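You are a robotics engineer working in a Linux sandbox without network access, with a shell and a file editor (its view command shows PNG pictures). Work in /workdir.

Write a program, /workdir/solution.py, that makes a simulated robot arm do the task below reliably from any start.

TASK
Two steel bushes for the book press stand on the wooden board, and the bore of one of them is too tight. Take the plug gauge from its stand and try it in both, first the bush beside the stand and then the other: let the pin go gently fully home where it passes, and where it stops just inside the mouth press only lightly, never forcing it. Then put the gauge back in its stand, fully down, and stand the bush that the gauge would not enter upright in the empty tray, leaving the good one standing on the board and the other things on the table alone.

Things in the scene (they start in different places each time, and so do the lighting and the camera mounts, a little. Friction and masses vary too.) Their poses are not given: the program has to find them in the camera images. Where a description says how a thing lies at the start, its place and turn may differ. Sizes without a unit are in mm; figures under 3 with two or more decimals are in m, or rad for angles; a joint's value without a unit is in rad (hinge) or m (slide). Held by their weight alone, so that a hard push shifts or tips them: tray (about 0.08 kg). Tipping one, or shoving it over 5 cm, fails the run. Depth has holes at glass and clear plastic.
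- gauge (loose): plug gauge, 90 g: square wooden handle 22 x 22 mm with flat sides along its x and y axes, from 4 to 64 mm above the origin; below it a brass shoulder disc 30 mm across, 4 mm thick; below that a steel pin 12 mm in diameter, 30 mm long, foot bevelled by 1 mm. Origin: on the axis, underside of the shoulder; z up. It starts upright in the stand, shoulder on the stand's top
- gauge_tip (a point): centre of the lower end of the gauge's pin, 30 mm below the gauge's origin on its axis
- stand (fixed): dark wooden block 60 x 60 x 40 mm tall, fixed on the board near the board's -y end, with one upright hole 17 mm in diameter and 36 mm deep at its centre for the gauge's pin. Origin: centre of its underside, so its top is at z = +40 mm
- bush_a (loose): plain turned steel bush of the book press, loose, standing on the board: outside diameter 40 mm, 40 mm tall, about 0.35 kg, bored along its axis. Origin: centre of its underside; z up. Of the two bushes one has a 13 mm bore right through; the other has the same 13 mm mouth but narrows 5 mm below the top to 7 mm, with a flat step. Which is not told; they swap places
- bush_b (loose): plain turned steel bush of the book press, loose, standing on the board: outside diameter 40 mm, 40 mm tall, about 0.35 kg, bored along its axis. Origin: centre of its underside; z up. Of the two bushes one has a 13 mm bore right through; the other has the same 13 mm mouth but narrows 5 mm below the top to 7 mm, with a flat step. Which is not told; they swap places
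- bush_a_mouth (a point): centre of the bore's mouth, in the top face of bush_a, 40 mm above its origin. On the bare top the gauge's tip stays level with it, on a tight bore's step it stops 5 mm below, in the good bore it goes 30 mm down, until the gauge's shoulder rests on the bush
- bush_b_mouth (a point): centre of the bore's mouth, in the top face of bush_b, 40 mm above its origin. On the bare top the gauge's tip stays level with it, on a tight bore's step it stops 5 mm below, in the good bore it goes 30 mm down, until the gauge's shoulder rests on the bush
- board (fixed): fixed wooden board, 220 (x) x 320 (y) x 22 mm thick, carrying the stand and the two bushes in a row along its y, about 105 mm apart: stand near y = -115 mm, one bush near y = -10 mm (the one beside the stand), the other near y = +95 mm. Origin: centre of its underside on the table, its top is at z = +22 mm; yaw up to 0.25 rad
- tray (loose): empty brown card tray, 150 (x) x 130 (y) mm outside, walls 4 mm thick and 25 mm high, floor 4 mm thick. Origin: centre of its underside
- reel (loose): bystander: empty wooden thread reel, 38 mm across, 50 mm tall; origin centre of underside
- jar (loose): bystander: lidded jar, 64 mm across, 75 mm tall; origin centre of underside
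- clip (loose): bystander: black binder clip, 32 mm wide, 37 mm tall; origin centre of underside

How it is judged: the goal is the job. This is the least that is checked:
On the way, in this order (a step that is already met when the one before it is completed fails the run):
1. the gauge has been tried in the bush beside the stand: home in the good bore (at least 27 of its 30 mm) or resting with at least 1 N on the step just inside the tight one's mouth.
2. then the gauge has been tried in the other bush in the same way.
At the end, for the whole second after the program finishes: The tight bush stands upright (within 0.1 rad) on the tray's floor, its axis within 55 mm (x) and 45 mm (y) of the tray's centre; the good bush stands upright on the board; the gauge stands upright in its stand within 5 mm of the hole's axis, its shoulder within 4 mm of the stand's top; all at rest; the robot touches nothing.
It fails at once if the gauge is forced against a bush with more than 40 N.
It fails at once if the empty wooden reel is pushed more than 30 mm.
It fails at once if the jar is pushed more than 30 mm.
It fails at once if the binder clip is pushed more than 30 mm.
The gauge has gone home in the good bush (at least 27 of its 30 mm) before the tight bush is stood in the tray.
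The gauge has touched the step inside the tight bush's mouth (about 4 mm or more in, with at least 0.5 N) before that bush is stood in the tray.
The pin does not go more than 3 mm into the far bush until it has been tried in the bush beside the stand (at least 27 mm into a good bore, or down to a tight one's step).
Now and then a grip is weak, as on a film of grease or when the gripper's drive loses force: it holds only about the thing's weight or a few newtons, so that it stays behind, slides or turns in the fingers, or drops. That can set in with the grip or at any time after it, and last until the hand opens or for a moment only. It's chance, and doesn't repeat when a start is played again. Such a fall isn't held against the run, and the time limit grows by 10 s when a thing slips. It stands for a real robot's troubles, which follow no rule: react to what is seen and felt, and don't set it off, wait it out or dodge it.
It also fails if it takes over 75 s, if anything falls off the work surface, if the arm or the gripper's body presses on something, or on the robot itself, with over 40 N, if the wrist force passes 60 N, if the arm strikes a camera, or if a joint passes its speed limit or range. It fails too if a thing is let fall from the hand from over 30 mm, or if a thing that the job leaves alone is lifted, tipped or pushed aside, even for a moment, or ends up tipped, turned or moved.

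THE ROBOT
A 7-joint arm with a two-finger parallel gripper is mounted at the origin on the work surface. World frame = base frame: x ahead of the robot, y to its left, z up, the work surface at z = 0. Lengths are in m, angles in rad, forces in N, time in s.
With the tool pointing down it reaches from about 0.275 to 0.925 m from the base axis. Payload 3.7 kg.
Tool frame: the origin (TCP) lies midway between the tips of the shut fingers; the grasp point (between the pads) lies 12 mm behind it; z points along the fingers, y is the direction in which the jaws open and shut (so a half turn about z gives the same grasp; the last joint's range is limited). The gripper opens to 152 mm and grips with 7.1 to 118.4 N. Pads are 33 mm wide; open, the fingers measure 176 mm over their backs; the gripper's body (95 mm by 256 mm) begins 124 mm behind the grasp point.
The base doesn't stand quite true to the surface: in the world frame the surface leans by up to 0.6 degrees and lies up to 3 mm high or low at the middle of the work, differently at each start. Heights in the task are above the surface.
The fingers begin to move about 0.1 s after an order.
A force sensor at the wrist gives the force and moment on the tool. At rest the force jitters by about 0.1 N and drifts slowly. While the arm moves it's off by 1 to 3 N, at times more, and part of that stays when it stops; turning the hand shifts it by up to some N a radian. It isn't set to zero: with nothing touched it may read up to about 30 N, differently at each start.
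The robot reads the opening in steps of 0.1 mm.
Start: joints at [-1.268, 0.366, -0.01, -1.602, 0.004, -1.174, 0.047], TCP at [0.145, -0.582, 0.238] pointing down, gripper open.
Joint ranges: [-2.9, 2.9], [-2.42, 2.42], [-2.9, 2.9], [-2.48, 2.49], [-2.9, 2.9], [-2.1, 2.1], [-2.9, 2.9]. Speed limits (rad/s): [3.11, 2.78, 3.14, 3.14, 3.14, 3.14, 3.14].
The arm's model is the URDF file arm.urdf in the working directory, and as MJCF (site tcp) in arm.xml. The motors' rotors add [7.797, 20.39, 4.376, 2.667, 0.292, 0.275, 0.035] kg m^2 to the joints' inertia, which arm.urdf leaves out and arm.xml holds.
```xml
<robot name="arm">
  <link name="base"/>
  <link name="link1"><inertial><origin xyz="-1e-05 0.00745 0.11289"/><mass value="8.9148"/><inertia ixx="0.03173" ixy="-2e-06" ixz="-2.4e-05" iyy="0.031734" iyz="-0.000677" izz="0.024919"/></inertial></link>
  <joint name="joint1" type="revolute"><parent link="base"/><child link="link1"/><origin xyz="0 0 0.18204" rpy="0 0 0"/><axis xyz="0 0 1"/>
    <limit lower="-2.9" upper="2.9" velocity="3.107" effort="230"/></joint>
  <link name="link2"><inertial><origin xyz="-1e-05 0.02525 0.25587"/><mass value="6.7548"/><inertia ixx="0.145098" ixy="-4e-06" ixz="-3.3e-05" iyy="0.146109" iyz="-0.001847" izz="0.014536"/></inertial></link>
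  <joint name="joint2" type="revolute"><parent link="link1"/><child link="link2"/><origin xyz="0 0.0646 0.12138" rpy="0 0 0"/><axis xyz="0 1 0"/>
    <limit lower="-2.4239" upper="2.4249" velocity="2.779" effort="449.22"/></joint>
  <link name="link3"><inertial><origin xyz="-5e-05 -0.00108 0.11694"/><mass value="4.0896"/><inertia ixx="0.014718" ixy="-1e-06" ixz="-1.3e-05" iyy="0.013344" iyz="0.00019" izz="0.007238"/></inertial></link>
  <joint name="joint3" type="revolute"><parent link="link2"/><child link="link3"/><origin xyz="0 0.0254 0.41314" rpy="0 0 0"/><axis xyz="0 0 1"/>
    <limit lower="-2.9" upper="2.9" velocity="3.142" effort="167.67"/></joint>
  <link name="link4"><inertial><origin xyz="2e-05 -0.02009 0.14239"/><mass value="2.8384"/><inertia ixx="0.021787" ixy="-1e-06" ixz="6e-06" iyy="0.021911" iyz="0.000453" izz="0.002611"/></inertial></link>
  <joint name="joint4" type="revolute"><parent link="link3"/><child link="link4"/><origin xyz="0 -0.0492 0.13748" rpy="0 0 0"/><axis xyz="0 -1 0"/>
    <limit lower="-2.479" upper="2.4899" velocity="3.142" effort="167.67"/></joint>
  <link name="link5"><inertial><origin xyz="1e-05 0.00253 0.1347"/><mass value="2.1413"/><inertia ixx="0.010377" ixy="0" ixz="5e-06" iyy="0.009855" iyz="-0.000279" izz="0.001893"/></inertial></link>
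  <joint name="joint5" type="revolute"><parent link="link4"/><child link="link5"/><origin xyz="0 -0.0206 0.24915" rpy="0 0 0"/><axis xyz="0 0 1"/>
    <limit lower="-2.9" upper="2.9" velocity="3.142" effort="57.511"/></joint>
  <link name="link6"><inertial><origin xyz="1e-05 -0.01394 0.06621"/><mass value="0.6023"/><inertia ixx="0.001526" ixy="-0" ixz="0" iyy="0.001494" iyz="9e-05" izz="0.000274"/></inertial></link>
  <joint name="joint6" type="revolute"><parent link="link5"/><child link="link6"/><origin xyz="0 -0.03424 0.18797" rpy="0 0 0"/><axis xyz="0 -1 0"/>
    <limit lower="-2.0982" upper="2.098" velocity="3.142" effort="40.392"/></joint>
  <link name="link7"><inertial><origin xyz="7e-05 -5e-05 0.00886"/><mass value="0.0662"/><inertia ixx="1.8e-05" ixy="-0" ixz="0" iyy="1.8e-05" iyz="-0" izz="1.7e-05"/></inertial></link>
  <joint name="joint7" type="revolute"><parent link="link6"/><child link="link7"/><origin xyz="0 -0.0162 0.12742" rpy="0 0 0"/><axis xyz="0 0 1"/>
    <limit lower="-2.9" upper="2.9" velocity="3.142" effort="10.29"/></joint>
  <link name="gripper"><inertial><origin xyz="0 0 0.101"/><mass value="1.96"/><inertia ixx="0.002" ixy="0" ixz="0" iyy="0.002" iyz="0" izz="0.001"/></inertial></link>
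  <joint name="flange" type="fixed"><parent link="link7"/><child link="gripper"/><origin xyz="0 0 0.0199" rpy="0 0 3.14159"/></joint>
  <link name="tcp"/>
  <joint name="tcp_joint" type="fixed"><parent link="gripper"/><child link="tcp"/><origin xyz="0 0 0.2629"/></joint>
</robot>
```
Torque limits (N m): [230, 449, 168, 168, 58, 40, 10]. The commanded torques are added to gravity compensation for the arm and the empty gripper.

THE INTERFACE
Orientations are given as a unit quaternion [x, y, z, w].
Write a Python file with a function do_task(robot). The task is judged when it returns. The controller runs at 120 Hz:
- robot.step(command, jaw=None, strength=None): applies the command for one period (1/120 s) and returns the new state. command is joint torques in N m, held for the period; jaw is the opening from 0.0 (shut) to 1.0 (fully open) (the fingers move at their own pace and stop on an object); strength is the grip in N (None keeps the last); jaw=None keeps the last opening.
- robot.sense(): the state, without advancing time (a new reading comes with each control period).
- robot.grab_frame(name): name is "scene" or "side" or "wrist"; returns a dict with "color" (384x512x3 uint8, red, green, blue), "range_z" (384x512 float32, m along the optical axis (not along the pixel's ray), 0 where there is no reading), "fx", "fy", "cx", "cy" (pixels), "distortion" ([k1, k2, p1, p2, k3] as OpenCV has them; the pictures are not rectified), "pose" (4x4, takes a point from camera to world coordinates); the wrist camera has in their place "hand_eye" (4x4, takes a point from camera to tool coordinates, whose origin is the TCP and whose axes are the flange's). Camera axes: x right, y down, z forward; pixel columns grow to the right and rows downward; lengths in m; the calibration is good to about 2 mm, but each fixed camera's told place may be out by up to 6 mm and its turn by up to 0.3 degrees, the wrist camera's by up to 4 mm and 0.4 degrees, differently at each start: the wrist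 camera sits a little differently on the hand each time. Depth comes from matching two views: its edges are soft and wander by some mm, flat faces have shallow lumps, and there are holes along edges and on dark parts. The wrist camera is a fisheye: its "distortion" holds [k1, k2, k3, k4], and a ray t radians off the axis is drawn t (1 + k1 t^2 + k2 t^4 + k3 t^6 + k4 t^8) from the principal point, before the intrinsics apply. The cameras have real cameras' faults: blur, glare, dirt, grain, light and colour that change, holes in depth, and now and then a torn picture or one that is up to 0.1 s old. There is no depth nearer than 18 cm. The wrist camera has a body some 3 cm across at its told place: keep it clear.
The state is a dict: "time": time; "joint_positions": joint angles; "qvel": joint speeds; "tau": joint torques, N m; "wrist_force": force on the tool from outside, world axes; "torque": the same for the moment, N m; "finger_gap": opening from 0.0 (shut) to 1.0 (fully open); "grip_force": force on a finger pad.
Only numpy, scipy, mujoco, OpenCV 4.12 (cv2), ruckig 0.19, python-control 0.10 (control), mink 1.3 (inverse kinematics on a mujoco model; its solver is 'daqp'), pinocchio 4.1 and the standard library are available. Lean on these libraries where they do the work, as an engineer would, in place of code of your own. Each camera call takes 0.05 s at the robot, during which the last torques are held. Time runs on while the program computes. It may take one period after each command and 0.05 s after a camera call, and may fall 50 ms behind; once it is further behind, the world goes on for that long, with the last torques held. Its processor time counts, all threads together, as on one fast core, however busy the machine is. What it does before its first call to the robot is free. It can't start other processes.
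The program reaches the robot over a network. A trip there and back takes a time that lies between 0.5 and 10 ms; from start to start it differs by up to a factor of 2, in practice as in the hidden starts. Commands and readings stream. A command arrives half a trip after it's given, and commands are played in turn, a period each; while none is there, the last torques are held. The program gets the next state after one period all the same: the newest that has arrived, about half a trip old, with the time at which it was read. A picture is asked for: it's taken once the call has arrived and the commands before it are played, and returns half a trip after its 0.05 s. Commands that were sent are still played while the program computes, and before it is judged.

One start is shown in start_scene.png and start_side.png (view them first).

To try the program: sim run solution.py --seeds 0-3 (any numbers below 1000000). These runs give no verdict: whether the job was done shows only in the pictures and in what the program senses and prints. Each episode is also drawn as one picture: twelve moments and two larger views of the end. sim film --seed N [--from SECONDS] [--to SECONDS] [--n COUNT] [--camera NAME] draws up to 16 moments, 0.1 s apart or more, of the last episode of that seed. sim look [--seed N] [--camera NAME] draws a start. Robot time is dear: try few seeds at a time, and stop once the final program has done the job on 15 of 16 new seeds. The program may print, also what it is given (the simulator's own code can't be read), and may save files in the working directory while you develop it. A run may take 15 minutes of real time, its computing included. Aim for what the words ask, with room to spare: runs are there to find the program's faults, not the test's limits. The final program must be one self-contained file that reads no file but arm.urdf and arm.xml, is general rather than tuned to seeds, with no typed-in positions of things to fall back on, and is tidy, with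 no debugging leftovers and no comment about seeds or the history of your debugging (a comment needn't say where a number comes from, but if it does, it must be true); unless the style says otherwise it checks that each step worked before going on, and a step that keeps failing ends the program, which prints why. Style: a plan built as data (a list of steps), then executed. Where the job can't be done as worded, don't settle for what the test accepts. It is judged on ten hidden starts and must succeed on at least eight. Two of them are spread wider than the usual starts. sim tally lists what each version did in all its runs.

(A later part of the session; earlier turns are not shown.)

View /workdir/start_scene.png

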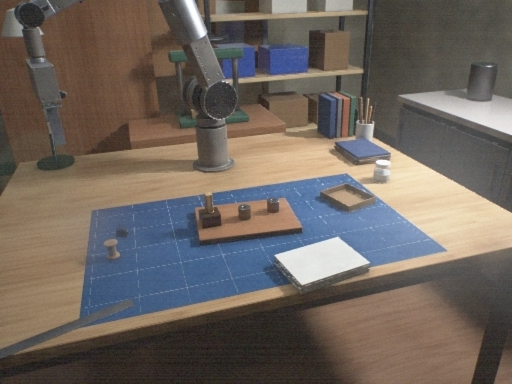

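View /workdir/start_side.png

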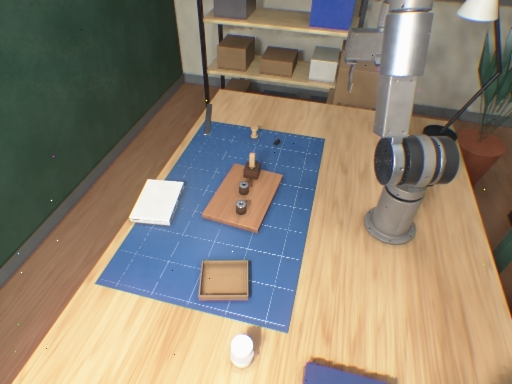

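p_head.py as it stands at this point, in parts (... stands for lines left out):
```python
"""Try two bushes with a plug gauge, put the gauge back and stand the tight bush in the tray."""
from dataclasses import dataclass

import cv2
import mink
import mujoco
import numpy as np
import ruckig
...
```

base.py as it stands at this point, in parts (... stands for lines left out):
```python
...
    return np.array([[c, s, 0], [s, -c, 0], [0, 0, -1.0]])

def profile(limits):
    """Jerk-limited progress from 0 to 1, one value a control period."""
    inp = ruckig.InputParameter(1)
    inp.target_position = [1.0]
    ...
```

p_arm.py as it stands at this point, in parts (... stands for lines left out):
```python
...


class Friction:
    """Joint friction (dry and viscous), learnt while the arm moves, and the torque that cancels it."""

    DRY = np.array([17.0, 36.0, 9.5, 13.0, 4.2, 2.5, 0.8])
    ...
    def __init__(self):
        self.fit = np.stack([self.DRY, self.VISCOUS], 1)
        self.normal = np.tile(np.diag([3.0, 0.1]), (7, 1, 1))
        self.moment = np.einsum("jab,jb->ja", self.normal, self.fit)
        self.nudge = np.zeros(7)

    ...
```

```bash
cd /workdir; cat > solution.py <<'E'
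"""Try two bushes with a plug gauge, put the gauge back and stand the tight bush in the tray.

The fixed cameras give the rough places of the board and the tray. The wrist camera, calibrated on
the spot, measures the bushes, the stand and how things sit in the fingers. The wrist force sensor
ends every lowering. The job is the list of steps in PLAN, at the end of the file.
"""
from dataclasses import dataclass

import cv2
import mink
import mujoco
import numpy as np
import ruckig
from scipy import ndimage, optimize
from scipy.spatial.transform import Rotation

cv2.setNumThreads(1)

DT = 1 / 120
X, Y, UP = np.eye(3)
FLIP = np.diag([1.0, -1.0, -1.0])  # turns an upright thing's axes into those of the tool above it

# Sizes (m).
JAW_SPAN, PAD_HALF, FINGER_THICKNESS = 0.152, 0.0165, 0.012
BOARD_SIZE, BOARD_TOP = np.array([0.220, 0.320]), 0.022
BOARD_ROW = {"stand": -0.115, "near": -0.010, "far": 0.095}  # along the board's y
TRAY_SIZE, TRAY_FLOOR = np.array([0.150, 0.130]), 0.004
STAND_HALF = 0.030
BUSH_RADIUS, BUSH_HEIGHT, STEP_DEPTH = 0.020, 0.040, 0.005  # the stand is as tall as a bush
HANDLE_HALF, HANDLE_MIDDLE, HANDLE_TOP = 0.011, 0.034, 0.064
SHOULDER_RADIUS, SHOULDER_TOP = 0.015, 0.004
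PIN_RADIUS, PIN_LENGTH = 0.006, 0.030

# How the job is done (m, N).
GAUGE_GRASP, BUSH_GRASP = 0.020, 0.010  # fingertips above the thing's origin
PIN_CLEARANCE = 0.020  # carried pin above the bushes and the stand
BUSH_CLEARANCE = 0.085  # carried bush above the table: higher than the jar
HAND_CLEARANCE = 0.170  # empty hand above the table: higher than the gauge, wherever it stands
GRIP, HARD_GRIP = 35.0, 100.0
TOUCH, LIGHT_PRESS, COLLISION = 1.3, 2.5, 14.0
SLIP = 0.003
ATTEMPTS = 4


class Setback(Exception):
    """A step did not work; it may be tried again."""


# ---------------------------------------------------------------- geometry

def unit(v):
    return v / np.linalg.norm(v)


def heading(yaw):
    return np.array([np.cos(yaw), np.sin(yaw), 0.0])


def turned(rotvec):
    return Rotation.from_rotvec(rotvec).as_matrix()


def apart(a, b):
    """Distance seen from above."""
    return np.linalg.norm(a[..., :2] - b[:2], axis=-1)


def upright(yaw, up=UP):
    """Axes of a thing whose z is `up` and whose x points towards `yaw`."""
    y = unit(np.cross(up, heading(yaw)))
    return np.column_stack([np.cross(y, up), y, up])


def box_distance(x, y, half):
    """Signed distance to the outline of a rectangle."""
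    dx, dy = np.abs(x) - half[0], np.abs(y) - half[1]
    return np.hypot(np.maximum(dx, 0), np.maximum(dy, 0)) + np.minimum(np.maximum(dx, dy), 0)


def footprint_distance(points, centre, yaw, half):
    local = (points[..., :2] - centre[:2]) @ upright(yaw)[:2, :2]
    return box_distance(local[..., 0], local[..., 1], half)


def gauge_distance(points):
    """Signed distance to the gauge's surface, for points in the gauge's axes."""
    x, y, z = np.moveaxis(points, -1, 0)
    square, radius = np.maximum(np.abs(x), np.abs(y)), np.hypot(x, y)
    parts = [(square, HANDLE_HALF, SHOULDER_TOP, HANDLE_TOP), (radius, SHOULDER_RADIUS, 0, SHOULDER_TOP),
             (radius, PIN_RADIUS, -PIN_LENGTH, 0)]
    return np.min([box_distance(across, z - (low + high) / 2, (half, (high - low) / 2))
                   for across, half, low, high in parts], 0)


@dataclass
class Plane:
    point: np.ndarray
    normal: np.ndarray

    @classmethod
    def fit(cls, points):
        """The roughly level plane that most of the points lie on."""
        if len(points) < 30:
            raise Setback("too few depth readings")
        points = points[::max(1, len(points) // 4000)]
        middle = np.median(points, 0)
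        terms = np.column_stack([points[:, :2] - middle[:2], np.ones(len(points))])
        fit = np.array([0, 0, middle[2]])
        for tolerance in (0.015, 0.008, 0.005, 0.003, 0.002):
            keep = np.abs(terms @ fit - points[:, 2]) < tolerance
            fit = np.linalg.lstsq(terms[keep], points[keep, 2], rcond=None)[0]
        return cls(np.array([middle[0], middle[1], fit[2]]), unit(np.array([-fit[0], -fit[1], 1])))

    def raised(self, height):
        return Plane(self.point + height * self.normal, self.normal)

    def height(self, points):
        return (points - self.point) @ self.normal

    def at(self, place, height=0.0):
        """The point at `height` over the plane that has the x and y of `place`."""
        point = np.array([place[0], place[1], 0.0])
        return point + UP * (height - self.height(point)) / self.normal[2]


@dataclass
class Grip:
    """How the gauge sits in the fingers: the middle of its handle in tool axes, and its turn between the pads."""
    middle: np.ndarray
    pitch: float

    @classmethod
    def planned(cls, along=GAUGE_GRASP, pitch=0.0):
        """The grip that has the fingertips on the gauge's axis, `along` above its origin."""
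        return cls(turned(pitch * Y) @ UP * (along - HANDLE_MIDDLE), pitch)

    @property
    def axes(self):
        return turned(self.pitch * Y) @ FLIP

    @property
    def origin(self):
        return self.middle - HANDLE_MIDDLE * self.axes[:, 2]

    @property
    def tip(self):
        return self.origin - PIN_LENGTH * self.axes[:, 2]

    def moved_from(self, other):
        return np.linalg.norm(self.tip - other.tip)

    def tool_pose(self, origin, axes):
        """Where the tool is when the gauge has this origin and these axes."""
        rot = axes @ self.axes.T
        return origin - rot @ self.origin, rot


# ---------------------------------------------------------------- the arm

def profile(speed, acceleration, jerk):
    """Jerk-limited progress from 0 to 1, one value a control period."""
    move = ruckig.InputParameter(1)
    move.target_position = [1.0]
    move.max_velocity, move.max_acceleration, move.max_jerk = [speed], [acceleration], [jerk]
    path = ruckig.Trajectory(1)
    ruckig.Ruckig(1).calculate(move, path)
    times = np.minimum(np.arange(DT, path.duration + DT, DT), path.duration)
    return [path.at_time(t)[0][0] for t in times]


class Friction:
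    """Joint friction (dry and viscous), learnt while the arm moves, and the torque that cancels it."""

    DRY = np.array([17.0, 36.0, 9.5, 13.0, 4.2, 2.5, 0.8])
    VISCOUS = np.array([15.0, 24.0, 19.0, 8.0, 1.6, 1.2, 0.4])
    BAND = np.array([1.5, 1.5, 3.0, 2.5, 4.0, 4.0, 12.0]) * 1e-3  # rad/s at which it is cancelled in full

    def __init__(self):
        self.fit = np.stack([self.DRY, self.VISCOUS], 1)
        self.normal = np.tile(np.diag([3.0, 0.1]), (7, 1, 1))
        self.moment = np.einsum("jab,jb->ja", self.normal, self.fit)
        self.nudge = np.zeros(7)

    def learn(self, speed, lost_torque):
        terms = np.stack([np.sign(speed), speed], 1) * (np.abs(speed) > 0.03)[:, None]
        self.normal += terms[:, :, None] * terms[:, None, :]
        self.moment += terms * lost_torque[:, None]
        self.fit = np.linalg.solve(self.normal, self.moment[..., None])[..., 0]

    def torque(self, planned_speed, error, speed):
        """A joint that should move but sticks gets a growing nudge until it breaks away."""
        wish = np.clip((planned_speed + 15 * error) / self.BAND, -1, 1)
        stuck = (np.abs(speed) < 0.0015) & (np.abs(wish) == 1)
        self.nudge = np.where(stuck, np.minimum(self.nudge + 6 * DT, 0.45), 0.5 * self.nudge)
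        return self.fit[:, 0] * wish * (0.98 + self.nudge) + self.fit[:, 1] * planned_speed


class Arm:
    """Computed-torque servo that makes the tool follow `goal` and `goal_rot`, and the gripper."""

    BANDWIDTH = 26.0
    TURN_SPEED = 1.9
    JOINT_SPEED = 2.3

    def __init__(self, robot):
        self.robot = robot
        self.model = mujoco.MjModel.from_xml_path("arm.xml")
        self.data = mujoco.MjData(self.model)
        self.inertia, self.gravity = np.zeros((7, 7)), np.zeros(7)
        self.friction = Friction()
        self.ik = mink.Configuration(self.model)
        self.reach = mink.FrameTask("tcp", "site", position_cost=1.0, orientation_cost=0.3)
        self.elbow = mink.PostureTask(self.model, cost=[0, 0, 0.05, 0, 0, 0, 0])
        self.read(robot.sense())
        self.elbow.set_target(self.state["joint_positions"])
        self.force = np.array(self.state["wrist_force"])
        self.jaw, self.strength = 1.0, GRIP
        self.held_width, self.held_at = None, None
        self.replan()

    def read(self, state):
        self.state, data = state, self.data
        data.qpos[:], data.qvel[:] = state["joint_positions"], 0
        mujoco.mj_forward(self.model, data)
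        self.gravity[:] = data.qfrc_bias
        data.qvel[:] = state["qvel"]
        mujoco.mj_forward(self.model, data)
        mujoco.mj_fullM(self.model, data, self.inertia)
        self.pos, self.rot = data.site_xpos[0].copy(), data.site_xmat[0].reshape(3, 3).copy()
        self.gap = state["finger_gap"] * JAW_SPAN

    def replan(self):
        """Make the goal the place where the arm is."""
        self.ik.update(self.state["joint_positions"])
        self.planned = [(self.ik.q, np.zeros(7))] * 3
        self.integral = np.zeros(7)
        self.goal, self.goal_rot = self.pos.copy(), self.rot.copy()

    def send(self, torque):
        self.read(self.robot.step(torque, self.jaw, self.strength))
        self.force += 0.35 * (self.state["wrist_force"] - self.force)
        if self.holding:
            self.held_at = self.pos
            if self.state["grip_force"] < 0.7 * GRIP:
                self.strength = HARD_GRIP

    def solve(self, joints, pos, rot):
        """Move the configuration `joints` one period towards a tool pose; returns the joint speeds."""
        self.reach.set_target(mink.SE3.from_rotation_and_translation(mink.SO3.from_matrix(rot), pos))
        speed = mink.solve_ik(joints, [self.reach, self.elbow], DT, "daqp", damping=1e-5, limits=[])
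        joints.integrate_inplace(speed, DT)
        return speed

    def tick(self):
        """Servo for one control period. The readings are old, so they are compared with an older plan."""
        speed = self.solve(self.ik, self.goal, self.goal_rot)
        self.planned = self.planned[1:] + [(self.ik.q, speed)]
        (due, speed0), (_, speed1), _ = self.planned
        before, w = self.state, self.BANDWIDTH
        error = due - before["joint_positions"]
        self.integral = 0.98 * self.integral + error * DT
        wanted = ((speed - speed1) / DT + w * w * (error + 3 * self.integral)
                  + 1.4 * w * ((speed0 + speed1) / 2 - before["qvel"]))
        self.send(self.inertia @ wanted + self.data.qfrc_bias - self.gravity
                  + self.friction.torque((speed + speed1) / 2, error, before["qvel"]))
        now = self.state
        if abs(now["time"] - before["time"] - DT) < 0.1 * DT:
            inertial = self.inertia @ (now["qvel"] - before["qvel"]) / DT
            self.friction.learn(now["qvel"], now["tau"] - self.data.qfrc_bias - inertial)

    def wait(self, seconds):
        for _ in range(round(seconds / DT)):
            self.tick()

    def rest(self, seconds):
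        """Let the joints' friction hold the arm, so that it presses no further; returns the mean force."""
        forces = []
        for _ in range(round(seconds / DT)):
            self.send(np.zeros(7))
            forces.append(self.state["wrist_force"])
        self.replan()
        return np.mean(forces[len(forces) // 2:], 0)

    def move(self, pos, rot=None, speed=0.5, turn_speed=TURN_SPEED):
        """Straight move of the tool, given up at a sudden force."""
        start, start_rot = self.goal, self.goal_rot
        turn = Rotation.from_matrix((start_rot if rot is None else rot) @ start_rot.T).as_rotvec()
        limits = np.minimum(np.minimum([speed, 1.5, 10.0], speed * np.array([1, 8, 80]))
                            / max(np.linalg.norm(pos - start), 1e-4),
                            turn_speed * np.array([1, 3, 20]) / max(np.linalg.norm(turn), 1e-4))
        usual = self.force.copy()
        for s in profile(*limits):
            self.goal, self.goal_rot = start + s * (pos - start), turned(s * turn) @ start_rot
            self.tick()
            usual += 0.02 * (self.force - usual)
            if np.linalg.norm(self.force - usual) > COLLISION:
                self.replan()
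                self.wait(0.15)
                self.move(self.goal + 0.003 * unit(start - pos + 1e-6 * UP), speed=0.05)
                raise Setback("the hand ran into something")

    def survey_path(self, poses):
        """Rehearse straight moves: the least room to a joint's limit, and the turn speed that the joints allow."""
        joints = mink.Configuration(self.model, self.ik.q)
        start, start_rot = self.goal, self.goal_rot
        room, gearing = np.inf, 1.0
        for pos, rot in poses:
            turn = Rotation.from_matrix(rot @ start_rot.T).as_rotvec()
            size = max(np.linalg.norm(turn), 4 * np.linalg.norm(pos - start), 0.1)
            count = int(size / 0.15) + 1
            for s in np.arange(1, count + 1) / count:
                speed = self.solve(joints, start + s * (pos - start), turned(s * turn) @ start_rot)
                gearing = max(gearing, np.abs(speed).max() * DT * count / size)
                room = min(room, (self.model.jnt_range[:, 1] - np.abs(joints.q)).min())
            start, start_rot = pos, rot
        return room, min(self.TURN_SPEED, self.JOINT_SPEED / gearing)

    def feel_down(self, up, distance, speed_at, zero, firm=False):
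        """Lower the tool until it is pushed back, giving way to side forces; False if nothing was met.

        `speed_at()` is the speed for the present height and `zero` the force read with nothing touched.
        A faint but lasting force counts as a touch, unless `firm`.
        """
        end, speed, lasting = self.goal @ up - distance, 0.0, 0.0
        while self.goal @ up > end:
            force = self.force - zero
            push = force @ up
            lasting += 0.12 * (push - lasting)
            if push > LIGHT_PRESS + 60 * speed or (lasting > TOUCH + 30 * speed and not firm):
                return True
            side = force - push * up
            give = np.clip(np.linalg.norm(side) - 1.2, 0, 3) * 0.001 * unit(side + 1e-9)
            speed += np.clip(speed_at() - speed, -0.25 * DT, 0.15 * DT)
            self.goal = self.goal + (give - speed * up) * DT
            self.tick()
        return False

    def pictures(self, name, count):
        self.send(np.zeros(7))
        frames = [self.robot.grab_frame(name) for _ in range(count)]
        self.read(self.robot.sense())
        return frames

    @property
    def holding(self):
        return self.held_width is not None and self.gap > self.held_width - 0.004

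    def open(self, width, wait=True):
        self.held_width, self.jaw, self.strength = None, width / JAW_SPAN, GRIP
        if wait:
            self.rest(0.15)
            for _ in range(30):
                if abs(self.gap - width) < 0.002:
                    return
                self.rest(0.05)
            raise Setback("the fingers did not open")

    def close(self, width):
        """Grip a thing of this width."""
        self.jaw, self.strength = 0.0, GRIP
        self.wait(0.2)
        for _ in range(20):
            gap = self.gap
            self.wait(0.1)
            if abs(self.gap - gap) < 0.0002:
                break
        if abs(self.gap - width) > 0.003:
            gap = self.gap
            self.open(max(gap, width) + 0.012)
            raise Setback(f"the fingers shut to {gap * 1000:.0f} mm, not {width * 1000:.0f} mm")
        self.held_width, self.held_at = width, self.pos


# ---------------------------------------------------------------- pictures

class Lens:
    """A camera's intrinsics."""

    def __init__(self, frame):
        self.matrix = np.array([[frame["fx"], 0, frame["cx"]], [0, frame["fy"], frame["cy"]], [0, 0, 1]])
        self.distortion = np.asarray(frame["distortion"], float)
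        self.model = cv2.fisheye if "hand_eye" in frame else cv2
        rows, columns = frame["range_z"].shape
        pixels = np.dstack(np.meshgrid(np.arange(columns), np.arange(rows))).astype(float)
        flat = self.model.undistortPoints(pixels.reshape(-1, 1, 2), self.matrix, self.distortion)
        self.rays = np.dstack([flat.reshape(rows, columns, 2), np.ones((rows, columns))]).astype(np.float32)

    def project(self, points):
        flat = np.ascontiguousarray(points, float).reshape(-1, 1, 3)
        pixels = self.model.projectPoints(flat, np.zeros(3), np.zeros(3), self.matrix, self.distortion)[0]
        return pixels.reshape(points.shape[:-1] + (2,)).astype(np.float32)


def median_of_three(a, b, c):
    return np.maximum(np.minimum(a, b), np.minimum(np.maximum(a, b), c))


class View:
    """Three frames merged, which drops a torn or old one, and placed in the world by `linear @ point + origin`."""

    def __init__(self, frames, lens, linear, origin):
        self.frames, self.lens, self.linear, self.origin = frames, lens, linear, origin
        self.color = median_of_three(*(f["color"] for f in frames)).astype(np.float32)
        depth = median_of_three(*(f["range_z"] for f in frames))
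        self.points = (lens.rays[depth > 0] * depth[depth > 0, None]) @ linear.T + origin

    def to_camera(self, points):
        return (points - self.origin) @ np.linalg.inv(self.linear).T

    def near(self, centre, radius):
        """The points within `radius` of the upright line through `centre`."""
        points = self.points[np.abs(self.points[:, 0] - centre[0]) < radius]
        return points[apart(points, centre) < radius]

    def edges(self, points, normals, reach):
        """For each point, the offset along its normal of the strongest edge in the picture."""
        offsets = np.arange(-reach, reach + 1e-6, 0.0002)
        pixels = self.lens.project(self.to_camera(points[:, None] + offsets[:, None] * normals[:, None]))
        colors = cv2.remap(self.color, pixels, None, cv2.INTER_CUBIC, borderMode=cv2.BORDER_REPLICATE)
        return offsets[np.linalg.norm(ndimage.gaussian_filter1d(colors, 2, axis=1, order=1), axis=2).argmax(1)]


class Eye:
    """The wrist camera; what it sees from different sides tells how it really sits on the hand."""

    def __init__(self, frame):
        self.lens, self.told = Lens(frame), np.asarray(frame["hand_eye"])
        self.correction = np.zeros(7)  # turn (mrad), shift (mm), scale across the picture (per mille)

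    def placement(self, tool, correction):
        pos, rot = tool
        scale = 1 + np.array([1, 1, 0]) * correction[6] / 1000
        return (rot @ self.told[:3, :3] @ turned(correction[:3] / 1000) * scale,
                pos + rot @ (self.told[:3, 3] + correction[3:6] / 1000))

    def view(self, frames, tool):
        return View(frames, self.lens, *self.placement(tool, self.correction))

    def gather(self, sightings, correction):
        """World values of the sightings, each (tool pose, the board's normal, {name: point}) in camera axes."""
        normals, places = [], {}
        for tool, normal, marks in sightings:
            linear, origin = self.placement(tool, correction)
            normals.append(unit(np.linalg.solve(linear.T, normal)))
            for name, point in marks.items():
                places.setdefault(name, []).append(linear @ point + origin)
        return normals, places

    def calibrate(self, sightings):
        """Make the sightings agree; returns the board's normal and the points in the world."""
        def misfit(correction):
            normals, places = self.gather(sightings, correction)
            errors = [correction / [5, 5, 5, 3, 3, 3, 6], (normals - np.mean(normals, 0)).ravel() / 0.0007]
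            errors += [((p - np.mean(p, 0)) / [0.0002, 0.0002, 0.0005]).ravel() for p in places.values()]
            return np.concatenate(errors)

        fit = optimize.least_squares(misfit, self.correction, loss="soft_l1")
        if np.abs(fit.fun).max() > 7:
            raise Setback("the wrist camera's views don't agree")
        self.correction = fit.x
        normals, places = self.gather(sightings, fit.x)
        return unit(np.mean(normals, 0)), {name: np.mean(p, 0) for name, p in places.items()}


class Grid:
    """A square of the table seen from above."""

    def __init__(self, centre, half, cell):
        self.corner, self.cell, self.size = centre[:2] - half, cell, round(2 * half / cell)

    def cells(self, points):
        """Each point's cell as a flat index; one past the last for a point outside."""
        index = np.floor((points[:, :2] - self.corner) / self.cell).astype(int)
        return np.where(((index >= 0) & (index < self.size)).all(1), index @ [self.size, 1], self.size ** 2)

    def total(self, points, values=None):
        sums = np.bincount(self.cells(points), values, self.size ** 2 + 1)
        return sums[:-1].reshape(self.size, -1).astype(np.float32)

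    def mean(self, points, values):
        """Mean value in each cell; cells without a point take their neighbours' mean, or 0."""
        total, count = self.total(points, values.astype(float)), self.total(points)
        around = cv2.blur(total, (3, 3)) / np.maximum(cv2.blur(count, (3, 3)), 0.01)
        return np.where(count > 0, total / np.maximum(count, 1), around)

    def match(self, image, shape, half, yaws):
        """Best place, yaw and score (at most 1) of `shape`, which maps x, y to +1 (on), -1 (off) or 0."""
        steps = np.arange(-round(half / self.cell), round(half / self.cell) + 1) * self.cell
        x, y = np.meshgrid(steps, steps, indexing="ij")
        best = (None, None, -np.inf)
        for yaw in yaws:
            c, s = np.cos(yaw), np.sin(yaw)
            mask = shape(c * x + s * y, c * y - s * x)
            kernel = (mask > 0) / (mask > 0).sum() - (mask < 0) / (mask < 0).sum()
            score = cv2.filter2D(image, -1, kernel.astype(np.float32), borderType=cv2.BORDER_CONSTANT)
            cell = np.unravel_index(score.argmax(), score.shape)
            if score[cell] > best[2]:
                best = (np.append(self.corner + (np.array(cell) + 0.5) * self.cell, 0), yaw, score[cell])
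        return best


def solid(distance, rim):
    """Shape for Grid.match: on inside an outline and off in a rim around it."""
    return (distance < 0) * 2.0 - (distance < rim)


def find_board(points, heights, grid, yaws):
    """Centre and yaw of the board, from points and their heights above the table."""
    level = grid.mean(points, np.abs(heights - BOARD_TOP) < 0.008)
    centre, yaw, score = grid.match(level, lambda x, y: solid(box_distance(x, y, BOARD_SIZE / 2), 0.02), 0.22, yaws)
    if score < 0.4:
        raise Setback("the board was not found")
    return centre, yaw


def find_tray(points, heights, grid):
    """Centre and yaw of the tray, from points and their heights above the table."""
    def walls(x, y):
        distance = box_distance(x, y, TRAY_SIZE / 2 - 0.002)
        return (np.abs(distance) < 0.005) * 1.0 - ((np.abs(distance) > 0.012) & (distance < 0.025))

    raised = grid.mean(points, np.clip((heights - 0.005) / 0.012, 0, 1))
    centre, yaw, score = grid.match(raised, walls, 0.13, np.arange(-np.pi / 2, np.pi / 2, 0.1))
    if score < 0.25:
        raise Setback("the tray was not found")
    return centre, yaw


def find_flat(points, level, guess, reach, outline, yaws):
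    """Centre and yaw of a flat top in the plane `level`, or None; `outline` gives the distance to its edge."""
    grid = Grid(guess, reach + 0.04, 0.001)
    on_top = np.abs(level.height(points)) < 0.005
    place, yaw, score = grid.match(grid.mean(points, on_top), lambda x, y: solid(outline(x, y), 0.005), 0.05, yaws)
    top = points[on_top & (apart(points, place) < 0.024)]
    if score < 0.4 or len(top) < 30 or apart(place, guess) > reach:
        return None
    return level.at(place, np.median(level.height(top))), yaw


def find_square(view, level, guess, reach, half):
    return find_flat(view.near(guess, reach + 0.05), level, guess, reach,
                     lambda x, y: box_distance(x, y, (half, half)), np.arange(0, np.pi / 2, 0.04))


def find_bush(view, level, guess, reach, ignore=()):
    """Centre of the mouth of an upright bush with its top in the plane `level`, or None.

    Depth finds the top; its rim in the colour picture gives the exact centre.
    """
    points = view.near(guess, reach + 0.04)
    for place, radius in ignore:
        points = points[apart(points, place) > radius]
    found = find_flat(points, level, guess, reach, lambda x, y: np.hypot(x, y) - BUSH_RADIUS, [0.0])
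    if found is None or abs(level.height(found[0])) > 0.0035:
        return None
    centre = found[0]
    spokes = np.array([heading(a) for a in np.linspace(0, 2 * np.pi, 90, endpoint=False)])
    terms = np.column_stack([spokes[:, :2], np.ones(len(spokes))])
    for window in (0.0035, 0.002, 0.0014):
        rim_mm = 1000 * view.edges(centre + BUSH_RADIUS * spokes, spokes, window)
        fit = optimize.least_squares(lambda p: np.append(terms @ p - rim_mm, 2 * p[2]), np.zeros(3),
                                     loss="cauchy", f_scale=0.3)
        centre = centre + np.append(fit.x[:2], 0) / 1000
    return centre if np.median(np.abs(fit.fun)) < 0.7 else None


def fit_grip(points, guess):
    """How the gauge sits in the fingers, from points in tool axes, or None if it isn't seen there."""
    points = points[(np.abs(points[:, 1]) < 0.005) & (np.linalg.norm(points - guess.middle, axis=1) < 0.08)]
    if len(points) < 60:
        return None

    def grip_for(p):
        return Grip(guess.middle + (p[0] * guess.axes[:, 0] + p[1] * guess.axes[:, 2]) / 1000, guess.pitch + p[2])

    def misfit_mm(p, some=points):
        grip = grip_for(p)
        return 1000 * gauge_distance((some - grip.origin) @ grip.axes)

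    few = points[::max(1, len(points) // 120)]
    starts = [(0, slide, pitch) for slide in range(-42, 21, 3) for pitch in (0, -0.15, 0.15)]
    best = min(starts, key=lambda p: np.minimum(np.abs(misfit_mm(p, few)), 3).sum())
    for scale in (2.0, 0.5):
        fit = optimize.least_squares(misfit_mm, best, loss="cauchy", f_scale=scale, x_scale=[1, 1, 0.03],
                                     max_nfev=15)
        best = fit.x
    return grip_for(best) if (np.abs(fit.fun) < 1.2).sum() > 100 else None


def fit_loose_gauge(points, table):
    """Origin and axes of the gauge, standing or lying, among points that leave out all that is known."""
    grid = Grid(np.median(points, 0), 0.25, 0.003)
    blobs, count = ndimage.label(ndimage.binary_closing(grid.total(points) > 2))
    labels = np.append(blobs.ravel(), 0)[grid.cells(points)]
    best, best_score = None, 100
    for blob in (points[labels == n] for n in range(1, count + 1)):
        if len(blob) < 150 or np.ptp(blob, axis=0).max() > 0.13:
            continue
        few = blob[::max(1, len(blob) // 250)]
        centre, heights = few.mean(0), table.height(few)
        long = np.linalg.svd(few - centre, full_matrices=False)[2][0]
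        top = few[heights > np.percentile(heights, 90) - 0.004]
        top_yaw = np.radians(cv2.minAreaRect(top[:, :2].astype(np.float32))[2])
        starts = [(top.mean(0) - HANDLE_TOP * UP, upright(top_yaw))]
        for axis in (long, -long):
            across = unit(np.cross(UP + 1e-6, axis))
            face = np.cross(axis, across)
            starts.append((centre - 0.025 * axis - 0.009 * face, np.column_stack([-face, across, axis])))
        for origin, axes in starts:
            def local(p):
                return (few - origin - p[:3] / 1000) @ turned(p[3:]) @ axes

            fit = optimize.least_squares(lambda p: np.append(1000 * gauge_distance(local(p)), 3 * p[3:]), np.zeros(6),
                                         loss="soft_l1", f_scale=0.7, x_scale=[1] * 3 + [0.03] * 3, max_nfev=20)
            close = np.abs(fit.fun[:-3]) < 1.5
            score = len(blob) * (2 * close.mean() - 1)
            if score > best_score and (np.ptp(local(fit.x)[close, 2]) > 0.055 or heights.max() > 0.085):
                best, best_score = (origin + fit.x[:3] / 1000, turned(-fit.x[3:]) @ axes), score
    return best


# ---------------------------------------------------------------- the job

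class Job:
    """What is known about the scene, and the steps. A step can be begun again after a setback."""

    def __init__(self, robot):
        self.arm = Arm(robot)
        self.eye = None
        self.board = self.tray = self.stand = None  # each a centre and a yaw
        self.table = self.tops = None  # planes: the table, and the tops of the bushes and the stand
        self.up = UP
        self.mouths = {}  # of the stand's hole and the two bores
        self.gauge = None  # origin and axes, while it is out of the hand and its pose is known
        self.grip = None  # while it is in the hand
        self.yaw = None  # of the gauge in the hand
        self.pitch_bias = None  # of fit_grip, measured on a gauge known to stand upright
        self.passes = {}  # for each bush tried: did the pin go home?

    # Looking and getting about.

    def look(self):
        self.arm.wait(0.1)
        return self.view()

    def view(self):
        frames = self.arm.pictures("wrist", 3)
        return self.eye.view(frames, (self.arm.pos, self.arm.rot))

    def in_tool_axes(self, points):
        return (points - self.arm.pos) @ self.arm.rot

    def working_yaw(self):
        """The tool's yaw for which the jaws shut across the row and the camera looks along it."""
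        return self.board[1] + np.pi / 2

    def rise(self, height=HAND_CLEARANCE):
        missing = height - self.table.height(self.arm.goal)
        if missing > 0.002:
            self.arm.move(self.arm.goal + missing * self.up, speed=0.25)

    def follow(self, routes):
        """Move along the first of the routes (lists of tool poses) that the joints allow; returns its index."""
        for index, poses in enumerate(routes):
            room, turn_speed = self.arm.survey_path(poses)
            if room > 0.08 and turn_speed > 0.7:
                for pos, rot in poses:
                    self.arm.move(pos, rot, speed=turn_speed / 4, turn_speed=turn_speed)
                return index
        raise Setback("the arm can't reach the pose")

    def look_down_on(self, place, height=HAND_CLEARANCE):
        """Take a view with the empty hand raised and the camera above `place`."""
        self.rise()
        rot = upright(self.working_yaw(), self.up) @ FLIP
        pos = self.table.at(place - rot @ self.eye.told[:3, 3], height)
        ahead = (self.table.at((pos + self.arm.goal) / 2, height), upright(0, self.up) @ FLIP)
        self.follow([[(pos, rot)], [ahead, (pos, rot)]])
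        return self.look()

    # Finding things.

    def find_board_and_tray(self):
        middle = 0.55 * X
        points, heights = [], []
        for name in ("scene", "side"):
            frames = self.arm.pictures(name, 3)
            pose = np.asarray(frames[0]["pose"])
            seen = View(frames, Lens(frames[0]), pose[:3, :3], pose[:3, 3]).near(middle, 0.75)
            seen = seen[np.abs(seen[:, 2]) < 0.15]
            points.append(seen)
            heights.append(Plane.fit(seen[np.abs(seen[:, 2]) < 0.015]).height(seen))
        points, heights, grid = np.vstack(points), np.concatenate(heights), Grid(middle, 0.65, 0.005)
        self.board = find_board(points, heights, grid, np.arange(-0.6, 0.61, 0.05))
        off_board = footprint_distance(points, *self.board, BOARD_SIZE / 2) > 0.005
        self.tray = find_tray(points[off_board], heights[off_board], grid)
        self.eye = Eye(self.arm.pictures("wrist", 1)[0])

    def measure_board(self):
        """See the bushes from opposite sides, which calibrates the wrist camera, then the stand and the gauge."""
        centre, board_yaw = self.board
        row = heading(board_yaw + np.pi / 2)
        guesses = {name: centre + along * row for name, along in BOARD_ROW.items()}
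        sightings, taken = [], []
        for turn, along in ((-1.5, 0.01), (1.5, 0.04), (1.5, -0.075)):
            rot = upright(board_yaw + turn) @ FLIP
            pos = centre + along * row - rot @ self.eye.told[:3, 3]
            self.arm.move(np.append(pos[:2], HAND_CLEARANCE - 0.015), rot)
            view = self.look()
            board = Plane.fit(view.near(centre, 0.09))
            found = {name: find_bush(view, board.raised(BUSH_HEIGHT), guesses[name], 0.05)
                     for name in ("near", "far") if abs(BOARD_ROW[name] - along) < 0.12}
            marks = {name: view.to_camera(mouth) for name, mouth in found.items() if mouth is not None}
            taken.append((view.frames, (self.arm.pos, self.arm.rot)))
            sightings.append((taken[-1][1], view.linear.T @ board.normal, marks))
        if not sightings[0][2] or len({**sightings[1][2], **sightings[2][2]}) < 2:
            raise Setback("the bushes were not both seen")
        self.up, self.mouths = self.eye.calibrate(sightings)

        views = [self.eye.view(*t) for t in taken]
        self.table = Plane(Plane.fit(views[-1].near(centre, 0.09)).point, self.up).raised(-BOARD_TOP)
        self.tops = self.table.raised(BOARD_TOP + BUSH_HEIGHT)
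        points = np.vstack([view.near(centre, 0.24)[::2] for view in views])
        self.board = find_board(points, self.table.height(points), Grid(centre, 0.24, 0.003),
                                board_yaw + np.arange(-0.06, 0.061, 0.015))
        self.stand = find_square(views[-1], self.tops, guesses["stand"], 0.05, STAND_HALF)
        if self.stand is None:
            raise Setback("the stand was not seen")
        self.gauge = self.gauge_in_stand(views[-1])
        self.mouths["stand"] = self.tops.at((self.stand[0] + self.gauge[0]) / 2)

    def gauge_in_stand(self, view):
        found = find_square(view, self.tops.raised(HANDLE_TOP), self.stand[0], 0.007, HANDLE_HALF)
        if found is None or abs(self.tops.height(found[0]) - HANDLE_TOP) > 0.0025:
            raise Setback("the gauge was not seen fully down in its stand")
        return self.tops.at(found[0] - HANDLE_TOP * self.up), upright(found[1], self.up)

    def find_gauge(self):
        """Look for the gauge where the hand last had it; returns the points of all else that stands there."""
        self.rise()
        self.arm.open(JAW_SPAN, wait=False)
        last = self.mouths["stand"] if self.arm.held_at is None else self.arm.held_at
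        for offset in (0 * X, -0.12 * Y, 0.12 * Y):
            points = self.look_down_on(last + offset, HAND_CLEARANCE + 0.01).near(last + offset, 0.2)
            heights = self.table.height(points)
            points, heights = (a[(heights > 0.006) & (heights < HAND_CLEARANCE)] for a in (points, heights))
            tall = footprint_distance(points, *self.stand, (STAND_HALF, STAND_HALF)) < 0.004
            for name in ("near", "far"):
                tall |= apart(points, self.mouths[name]) < BUSH_RADIUS + 0.004
            on_board = footprint_distance(points, *self.board, BOARD_SIZE / 2) < 0.005
            loose = heights > 0.006 + np.where(tall, BOARD_TOP + BUSH_HEIGHT, on_board * BOARD_TOP)
            self.gauge = fit_loose_gauge(points[loose], self.table) if loose.sum() > 150 else None
            if self.gauge is not None:
                return points[gauge_distance((points - self.gauge[0]) @ self.gauge[1]) > 0.004]
        raise Setback("the gauge was not found")

    # Handling the gauge.

    def gauge_tip(self):
        return self.arm.pos + self.arm.rot @ self.grip.tip

    def see_grip(self, view):
        """Measure how the gauge sits in the fingers; returns how far its tip has moved there."""
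        points = view.near(self.arm.pos, 0.09)
        seen = fit_grip(self.in_tool_axes(points), self.grip) if self.arm.holding else None
        if seen is None:
            if not self.arm.holding:
                self.grip = None
            raise Setback("the gauge has left the fingers" if self.grip is None else "the held gauge was not seen")
        if self.pitch_bias is None:
            self.pitch_bias = seen.pitch
        seen.pitch -= self.pitch_bias
        if abs(seen.pitch) < 0.02:
            seen.pitch = 0.0
        moved, self.grip = seen.moved_from(self.grip), seen
        return moved

    def gauge_pose(self, tip):
        """The tool pose that holds the gauge upright with its tip at `tip`."""
        return self.grip.tool_pose(tip + PIN_LENGTH * self.up, upright(self.yaw, self.up))

    def grasps(self, obstacles):
        """Ways to take the gauge, best first: (grip, the gauge's axes turned to suit it).

        A lying gauge is taken with the tool leaning over its handle, so that a further lean sets it upright.
        """
        origin, axes = self.gauge
        tilt = np.arccos(np.clip(axes[:, 2] @ self.up, -1, 1))
        pitch = np.clip(tilt - 0.5, 0, 1.05)
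        wanted = heading(np.arctan2(origin[1], origin[0]) + 1.4)
        options = []
        for quarter in range(4):
            sides = axes @ turned(quarter * np.pi / 2 * UP)
            if pitch > 0 and abs(sides[:, 1] @ self.up) > 0.72 * np.sin(tilt):
                continue
            for along in (0.034, 0.026, 0.044, 0.054) if pitch > 0 else (GAUGE_GRASP,):
                grip = Grip.planned(along, -pitch * np.sign(sides[:, 0] @ self.up))
                pos, rot = grip.tool_pose(origin, sides)
                x, y, z = ((obstacles - pos) @ rot).T
                in_the_way = ((np.abs(x) < PAD_HALF + 0.002) & (z < 0.002)
                              & (np.abs(y) < HANDLE_HALF + 0.007 + FINGER_THICKNESS - 0.2 * z))
                options.append((in_the_way.sum() // 8, -round(rot[:, 0] @ wanted), len(options), grip, sides))
        if pitch == 0:
            options.sort(key=lambda option: -option[4][:, 0] @ wanted)
        else:
            options.sort()
        return [option[3:] for option in options]

    def grasp_gauge(self):
        """Take hold of the gauge, wherever it is."""
        arm = self.arm
        obstacles = self.find_gauge() if self.gauge is None else np.zeros((0, 3))
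        origin, grasps = self.gauge[0], self.grasps(obstacles)
        self.gauge = None
        arm.open(2 * HANDLE_HALF + (0.012 if grasps[0][0].pitch else 0.024), wait=False)
        routes, meant = [], []
        for grip, axes in grasps:
            pos, rot = grip.tool_pose(origin, axes)
            before = pos - 0.06 * rot[:, 2]
            above = self.table.at(before, max(self.table.height(before), self.table.height(arm.goal)))
            ahead = (above, upright(0, self.up) @ FLIP)
            for route in ([(above, rot), (before, rot)], [ahead, (above, rot), (before, rot)]):
                routes.append(route)
                meant.append((grip, axes, pos))
        grip, axes, pos = meant[self.follow(routes)]
        arm.move(pos, speed=0.06 if grip.pitch else 0.12)
        arm.close(2 * HANDLE_HALF)
        across = axes[:, 1]
        self.grip, self.yaw = grip, np.arctan2(-across[0], across[1])
        self.see_grip(self.view())

    def regrip(self):
        """Let go of the gauge, which stands in a hole, and take it afresh."""
        arm, grip = self.arm, Grip.planned()
        pose = grip.tool_pose(self.gauge_tip() + PIN_LENGTH * self.up, upright(self.yaw, self.up))
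        arm.open(2 * HANDLE_HALF + 0.012)
        self.grip = None
        arm.move(*pose, speed=0.08)
        arm.close(2 * HANDLE_HALF)
        self.grip = grip
        self.see_grip(self.view())

    def hole_below(self):
        """The name of the hole that the pin is in or over, or None."""
        return next((name for name, mouth in self.mouths.items() if apart(self.gauge_tip(), mouth) < 0.005), None)

    def lift_gauge(self):
        """Draw the gauge clear of the tops; where it slides instead, it is put down and taken afresh."""
        for _ in range(ATTEMPTS):
            missing = PIN_CLEARANCE - self.tops.height(self.gauge_tip())
            if missing < 0.006:
                return
            self.arm.move(self.arm.goal + missing * self.up, speed=0.09)
            hole = self.hole_below()
            if self.see_grip(self.look()) > SLIP and hole:
                print("the gauge slid in the fingers as it was lifted")
                self.seat(hole)
                self.regrip()
        raise Setback("the gauge keeps sliding in the fingers")

    def take_gauge(self):
        """Have the gauge upright in the hand, clear of everything. One held askew goes back to the stand first."""
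        for _ in range(ATTEMPTS):
            if self.grip is None:
                self.grasp_gauge()
            elif abs(self.grip.pitch) > 0.05:
                self.lift_gauge()
                self.stand_gauge()
            self.lift_gauge() if self.grip else None
            if self.grip and abs(self.grip.pitch) <= 0.05:
                return
        raise Setback("the gauge could not be taken upright")

    def bring_gauge_to(self, name):
        """Carry the gauge to a hole; at a bush, stop short of it to measure it and the grip in one view."""
        tip = self.mouths[name] + PIN_CLEARANCE * self.up
        if name != "stand":
            tip = tip - 0.05 * heading(self.yaw)
        self.arm.move(*self.gauge_pose(tip), speed=0.2)
        view = self.look()
        if self.see_grip(view) > SLIP:
            print("the gauge slid in the fingers as it was carried")
        if name != "stand":
            mouth = find_bush(view, self.tops, self.mouths[name], 0.04)
            if mouth is None:
                raise Setback(f"the {name} bush was not seen")
            shift = mouth - self.mouths[name]
            self.mouths[name] = self.mouths[name] + shift * (0.5 if np.linalg.norm(shift) < 0.0012 else 1.0)

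    def press_pin(self, name, zero):
        """Lower the pin until it stops; returns the force on it and whether that came up to a light press."""
        arm, up, mouth = self.arm, self.up, self.mouths[name]
        depths = np.array([-4, -2, 2, 3, 6.5, 8, 26, 28]) / 1000
        speeds = np.array([12, 7, 7, 4, 4, 20, 20, 4] if name != "stand" else [15, 10, 10, 25, 25, 25, 25, 5]) / 1000

        def depth():
            return (mouth - self.gauge_tip()) @ up

        if arm.feel_down(up, PIN_LENGTH + 0.003 - depth(), lambda: np.interp(depth(), depths, speeds), zero):
            if (arm.rest(0.15) - zero) @ up < LIGHT_PRESS:
                arm.feel_down(up, 0.0015, lambda: 0.002, zero, firm=True)
        force = arm.rest(0.15) - zero
        return force, force @ up > 0.8 * LIGHT_PRESS

    def seat(self, name):
        """Put the pin in a hole as far as it goes with a light press; returns the depth and if the grip held.

        A pin that lands on the rim is lifted and moved the way the rim pushes it, or else round a ring.
        """
        arm, up, mouth = self.arm, self.up, self.mouths[name]
        pitch = 0.003 if name == "stand" else 0.0014
        ring = [pitch * heading(self.yaw + a) for a in np.array([0, 3, 1, 4, 2, 5]) * np.pi / 3]
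        aim, zero = mouth, None
        for _ in range(12):
            if zero is None and (self.gauge_tip() - mouth) @ up > 0:
                arm.move(*self.gauge_pose(aim + 0.003 * up), speed=0.12)
                arm.wait(0.1)
            if zero is None:
                zero = arm.rest(0.12)
            force, firm = self.press_pin(name, zero)
            slid = self.see_grip(self.view()) > 0.001
            depth = (mouth - self.gauge_tip()) @ up
            print(f"  {name}: the pin is {depth * 1000:.1f} mm in, pressed with {force @ up:.1f} N")
            on_step = name != "stand" and abs(depth - STEP_DEPTH) < 0.0015
            if depth > PIN_LENGTH - 0.002 or (on_step and (firm or slid)):
                return depth, firm and not slid
            if depth > 0.003 and not firm:
                continue
            side = force - (force @ up) * up
            if np.linalg.norm(side) > max(0.7, 0.2 * force @ up):
                aim = self.tops.at(self.gauge_tip() + 0.5 * pitch * unit(side), self.tops.height(mouth))
            elif depth < 0.003 and ring:
                aim = mouth + ring.pop(0)
            arm.move(arm.goal + (max(depth, 0) + 0.003) * up, speed=0.04)
            zero = None
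        raise Setback(f"the pin would not go into the {name} hole")

    def set_upright_over_stand(self):
        """Turn a gauge that is held askew upright, well above everything, and bring it down over the stand."""
        self.rise(HAND_CLEARANCE)
        high = self.tops.at(self.mouths["stand"], 0.06)
        yaws = self.yaw + np.array([0, 1, -1, 2, -2, 3, -3, 4, -4, 5, -5, 6]) * np.pi / 6
        poses = [self.grip.tool_pose(high + PIN_LENGTH * self.up, upright(yaw, self.up)) for yaw in yaws]
        row = heading(self.working_yaw())
        clear = [i for i, (_, rot) in enumerate(poses) if abs(self.grip.pitch) < 0.5 or rot[:, 2] @ row > -0.5]
        self.yaw = yaws[clear[self.follow([[poses[i]] for i in clear])]]

    def stand_gauge(self):
        """Put the held gauge in its stand, let go and draw back."""
        arm = self.arm
        if abs(self.grip.pitch) > 0.2:
            self.set_upright_over_stand()
        self.bring_gauge_to("stand")
        self.seat("stand")
        arm.open(2 * HANDLE_HALF + 0.02)
        self.grip = None
        arm.move(arm.goal - 0.055 * arm.goal_rot[:, 2], speed=0.2)
        self.gauge = self.gauge_in_stand(self.look_down_on(self.mouths["stand"] + 0.04 * heading(self.working_yaw())))

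    def try_bush(self, name):
        self.take_gauge()
        self.bring_gauge_to(name)
        if abs(self.grip.pitch) > 0.05:
            raise Setback("the gauge has turned in the fingers")
        depth, held = self.seat(name)
        if not held or self.grip.moved_from(Grip.planned()) > 2 * SLIP:
            print("the gauge has slid in the fingers: taking it afresh")
            self.regrip()
            self.arm.move(self.arm.goal + 0.002 * self.up, speed=0.03)
            depth, held = self.seat(name)
        if not held:
            raise Setback("the gauge keeps sliding in the fingers")
        self.passes[name] = depth > PIN_LENGTH / 2
        print(f"the {name} bush is {'good' if self.passes[name] else 'tight'}")

    def return_gauge(self):
        if self.grip is None:
            self.grasp_gauge()
        self.lift_gauge()
        self.stand_gauge()

    # Handling the tight bush.

    def bush_names(self):
        """The names of the tight bush and the good one."""
        if sorted(self.passes.values()) != [False, True]:
            raise Setback("the gauge did not tell one bush from the other")
        return sorted(self.passes, key=self.passes.get)

    def see_bush_in_hand(self):
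        """How far the lowest point of the held bush is below the fingertips."""
        points = self.in_tool_axes(self.look().near(self.arm.pos, 0.03))
        if not self.arm.holding:
            raise Setback("the bush has left the fingers")
        radius = np.hypot(points[:, 0], points[:, 1])
        top = Plane.fit(points[(radius > 0.009) & (radius < 0.016) & (np.abs(points[:, 1]) < 0.012)
                               & (np.abs(points[:, 2] + 0.015) < 0.03)])
        return top.at(0 * X)[2] + BUSH_HEIGHT + BUSH_RADIUS * np.hypot(*top.normal[:2])

    def set_bush_down(self, support, hang):
        """Lower the bush until it stands on the plane `support` and let go; returns its height on touching."""
        arm = self.arm
        gap = support.height(arm.goal) - hang
        if gap > 0.006:
            arm.move(arm.goal - (gap - 0.005) * self.up, speed=0.12)
        arm.wait(0.1)
        touched = arm.feel_down(self.up, support.height(arm.goal) - 0.003, lambda: 0.007, arm.rest(0.12))
        arm.rest(0.1)
        if touched and support.height(arm.pos) - hang > 0.008:
            raise Setback("the bush came down on something")
        arm.open(2 * BUSH_RADIUS + 0.016)

    def find_tight_bush(self):
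        """Find the tight bush upright where it was last known; returns the view and the plane it stands on."""
        tight, good = self.bush_names()
        last = self.mouths[tight]
        view = self.look_down_on(last)
        ignore = [(self.mouths[good], BUSH_RADIUS + 0.003), (self.mouths["stand"], 1.45 * STAND_HALF)]
        for base in (BOARD_TOP, TRAY_FLOOR, 0.0):
            mouth = find_bush(view, self.table.raised(base + BUSH_HEIGHT), last, 0.1, ignore)
            if mouth is not None:
                self.mouths[tight] = mouth
                return view, self.table.raised(self.table.height(mouth) - BUSH_HEIGHT)
        raise Setback("the tight bush was not found standing upright")

    def bush_is_in_tray(self, view, mouth):
        if apart(mouth, self.tray[0]) > 0.08:
            return False
        points = view.near(self.tray[0], 0.16)
        points = points[(apart(points, mouth) > BUSH_RADIUS + 0.006) & (self.table.height(points) < 0.1)]
        self.tray = find_tray(points, self.table.height(points), Grid(self.tray[0], 0.16, 0.004))
        return footprint_distance(mouth, *self.tray, (0.035, 0.035)) < 0

    def carry_bush_to_tray(self, mouth, support):
        arm, up = self.arm, self.up
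        pos = mouth + (BUSH_GRASP - BUSH_HEIGHT) * up
        arm.open(2 * BUSH_RADIUS + 0.02, wait=False)
        arm.move(self.table.at(pos, self.table.height(arm.goal)))
        arm.move(mouth + 0.015 * up, speed=0.3)
        arm.move(pos, speed=0.1)
        arm.close(2 * BUSH_RADIUS)
        arm.move(pos + 0.015 * up, speed=0.08)
        hang = self.see_bush_in_hand()
        if hang > BUSH_GRASP + 2 * SLIP:
            self.set_bush_down(support, hang)
            raise Setback("the bush slid in the fingers as it was lifted")
        self.rise(BUSH_CLEARANCE + hang)
        if arm.holding:
            arm.move(self.table.at(self.tray[0], BUSH_CLEARANCE + hang), speed=0.25)
        self.set_bush_down(self.table.raised(TRAY_FLOOR), self.see_bush_in_hand())

    def tray_tight_bush(self):
        tight = self.bush_names()[0]
        if self.arm.holding:
            self.set_bush_down(self.table.raised(TRAY_FLOOR), self.see_bush_in_hand())
        for _ in range(3):
            view, support = self.find_tight_bush()
            if self.bush_is_in_tray(view, self.mouths[tight]):
                return
            try:
                self.carry_bush_to_tray(self.mouths[tight], support)
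            finally:
                if apart(self.arm.held_at, self.mouths["stand"]) > STAND_HALF:
                    self.mouths[tight] = self.arm.held_at
        raise Setback("the bush was not seen standing in the tray")

    def check_board(self):
        good = self.bush_names()[1]
        view = self.look_down_on((self.mouths[good] + self.mouths["stand"]) / 2)
        if find_bush(view, self.tops, self.mouths[good], 0.04) is None:
            raise Setback("the good bush was not seen standing on the board")
        self.gauge_in_stand(view)


PLAN = [
    ("find the board and the tray", Job.find_board_and_tray),
    ("measure the bushes, the stand and the gauge", Job.measure_board),
    ("take the gauge from its stand", Job.take_gauge),
    ("try the bush beside the stand", Job.try_bush, "near"),
    ("try the other bush", Job.try_bush, "far"),
    ("put the gauge back in its stand", Job.return_gauge),
    ("stand the tight bush in the tray", Job.tray_tight_bush),
    ("check what is left on the board", Job.check_board),
]


def do_task(robot):
    job = Job(robot)
    for title, action, *arguments in PLAN:
        for attempt in range(1, ATTEMPTS + 1):
            try:
                action(job, *arguments)
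            except Setback as setback:
                print(f"{job.arm.state['time']:.1f} s: could not {title}: {setback}")
                if attempt == ATTEMPTS:
                    print("giving up")
                    job.arm.rest(0.1)
                    return
            else:
                print(f"{job.arm.state['time']:.1f} s: done: {title}")
                break
    job.arm.rest(0.1)
E
cat > dbg.py <<'E'

import pickle,traceback
_do=do_task
def do_task(robot):
    L=[];V=[];J=[]
    s0=Arm.send
    def send(a,t):
        s0(a,t);s=a.state;L.append(np.r_[s['time'],a.goal,a.pos,s['wrist_force'],s['torque'],a.gap,s['grip_force'],a.strength,s['joint_positions']])
        if 'HOOK' in globals() and J: HOOK(J[0])
    Arm.send=send
    v0=Job.view
    def view(j):
        if not J:J.append(j)
        v=v0(j);f=v.frames[0].copy();f['color']=v.color.astype('uint8');f['range_z']=median_of_three(*(g['range_z'] for g in v.frames))
        V.append((j.arm.state['time'],f,(j.arm.pos,j.arm.rot),j.eye.correction.copy()));return v
    Job.view=view
    g0=Job.see_grip
    def sg(j,v):
        m=g0(j,v);print('    t %.1f grip'%j.arm.state['time'],(j.grip.middle*1e3).round(2),'%.3f bias %.3f F %.0f'%(j.grip.pitch,j.pitch_bias,j.arm.state['grip_force'])) if m>.0007 else 0;return m
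    Job.see_grip=sg
    try:_do(robot)
    except Exception: print(traceback.format_exc())
    finally:
        j=J[0];tag='%d'%(abs(V[0][2][0][0])*1e4%1000);A=np.array(L)
        weak=A[(A[:,13]>.018)&(A[:,13]<.0415)&(A[:,14]>.5)&(A[:,14]<20)|(A[:,15]>50),0]
        print('tag',tag,'calib',j.eye.correction.round(1),'weak',weak[[0,-1]] if len(weak)>3 else None)
        pickle.dump((V,A,{k:getattr(j,k) for k in('mouths','board','tray','stand','up')},j.table and j.table.point),open(f'd/r_{tag}.pkl','wb'))
E
cat solution.py dbg.py > dev.py; sim run dev.py --seeds 0
```

```text
seed 0: ran (55.81 s, 1.02 s of it while the program computed)
  peaks (forces smoothed over 0.04 s; joint_speed as a share of its limit): {'wrist_N': 6.84, 'joint_speed': 0.64}
  printed:
    0.7 s: done: find the board and the tray
    6.2 s: done: measure the bushes, the stand and the gauge
        t 8.6 grip [  0.68   0.   -13.31] 0.000 bias 0.022 F 21
    9.6 s: done: take the gauge from its stand
        t 13.4 grip [  1.5    0.   -13.33] 0.055 bias 0.022 F 21
      near: the pin is 5.5 mm in, pressed with 1.7 N
    the gauge has slid in the fingers: taking it afresh
        t 14.4 grip [ -2.54  -0.   -13.59] 0.088 bias 0.022 F 35
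      near: the pin is 5.7 mm in, pressed with 5.7 N
    the near bush is tight
    15.8 s: done: try the bush beside the stand
        t 16.6 grip [ -4.38   0.   -14.02] 0.000 bias 0.022 F 35
        t 20.9 grip [ -1.05   0.   -12.86] 0.136 bias 0.022 F 35
      stand: the pin is 31.3 mm in, pressed with 5.2 N
        t 25.4 grip [  1.04   0.   -13.31] 0.000 bias 0.022 F 35
      far: the pin is 30.4 mm in, pressed with 4.9 N
    the far bush is good
    32.7 s: done: try the other bush
      stand: the pin is 30.6 mm in, pressed with 6.2 N
    40.8 s: done: put the gauge back in its stand
    51.5 s: done: stand the tight bush in the tray
    53.1 s: could not check what is left on the board: the gauge was not seen fully down in its stand
    53.5 s: could not check what is left on the board: the gauge was not seen fully down in its stand
    54.0 s: could not check what is left on the board: the gauge was not seen fully down in its stand
    54.3 s: could not check what is left on the board: the gauge was not seen fully down in its stand
    giving up
    tag 287 calib [ 2.1  5.   3.3  2.2 -2.   0.   3.5] weak [ 8.2667 49.5583]
seed 0 drawn, picture: /workdir/pics/film_5_0.png
1 run
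```

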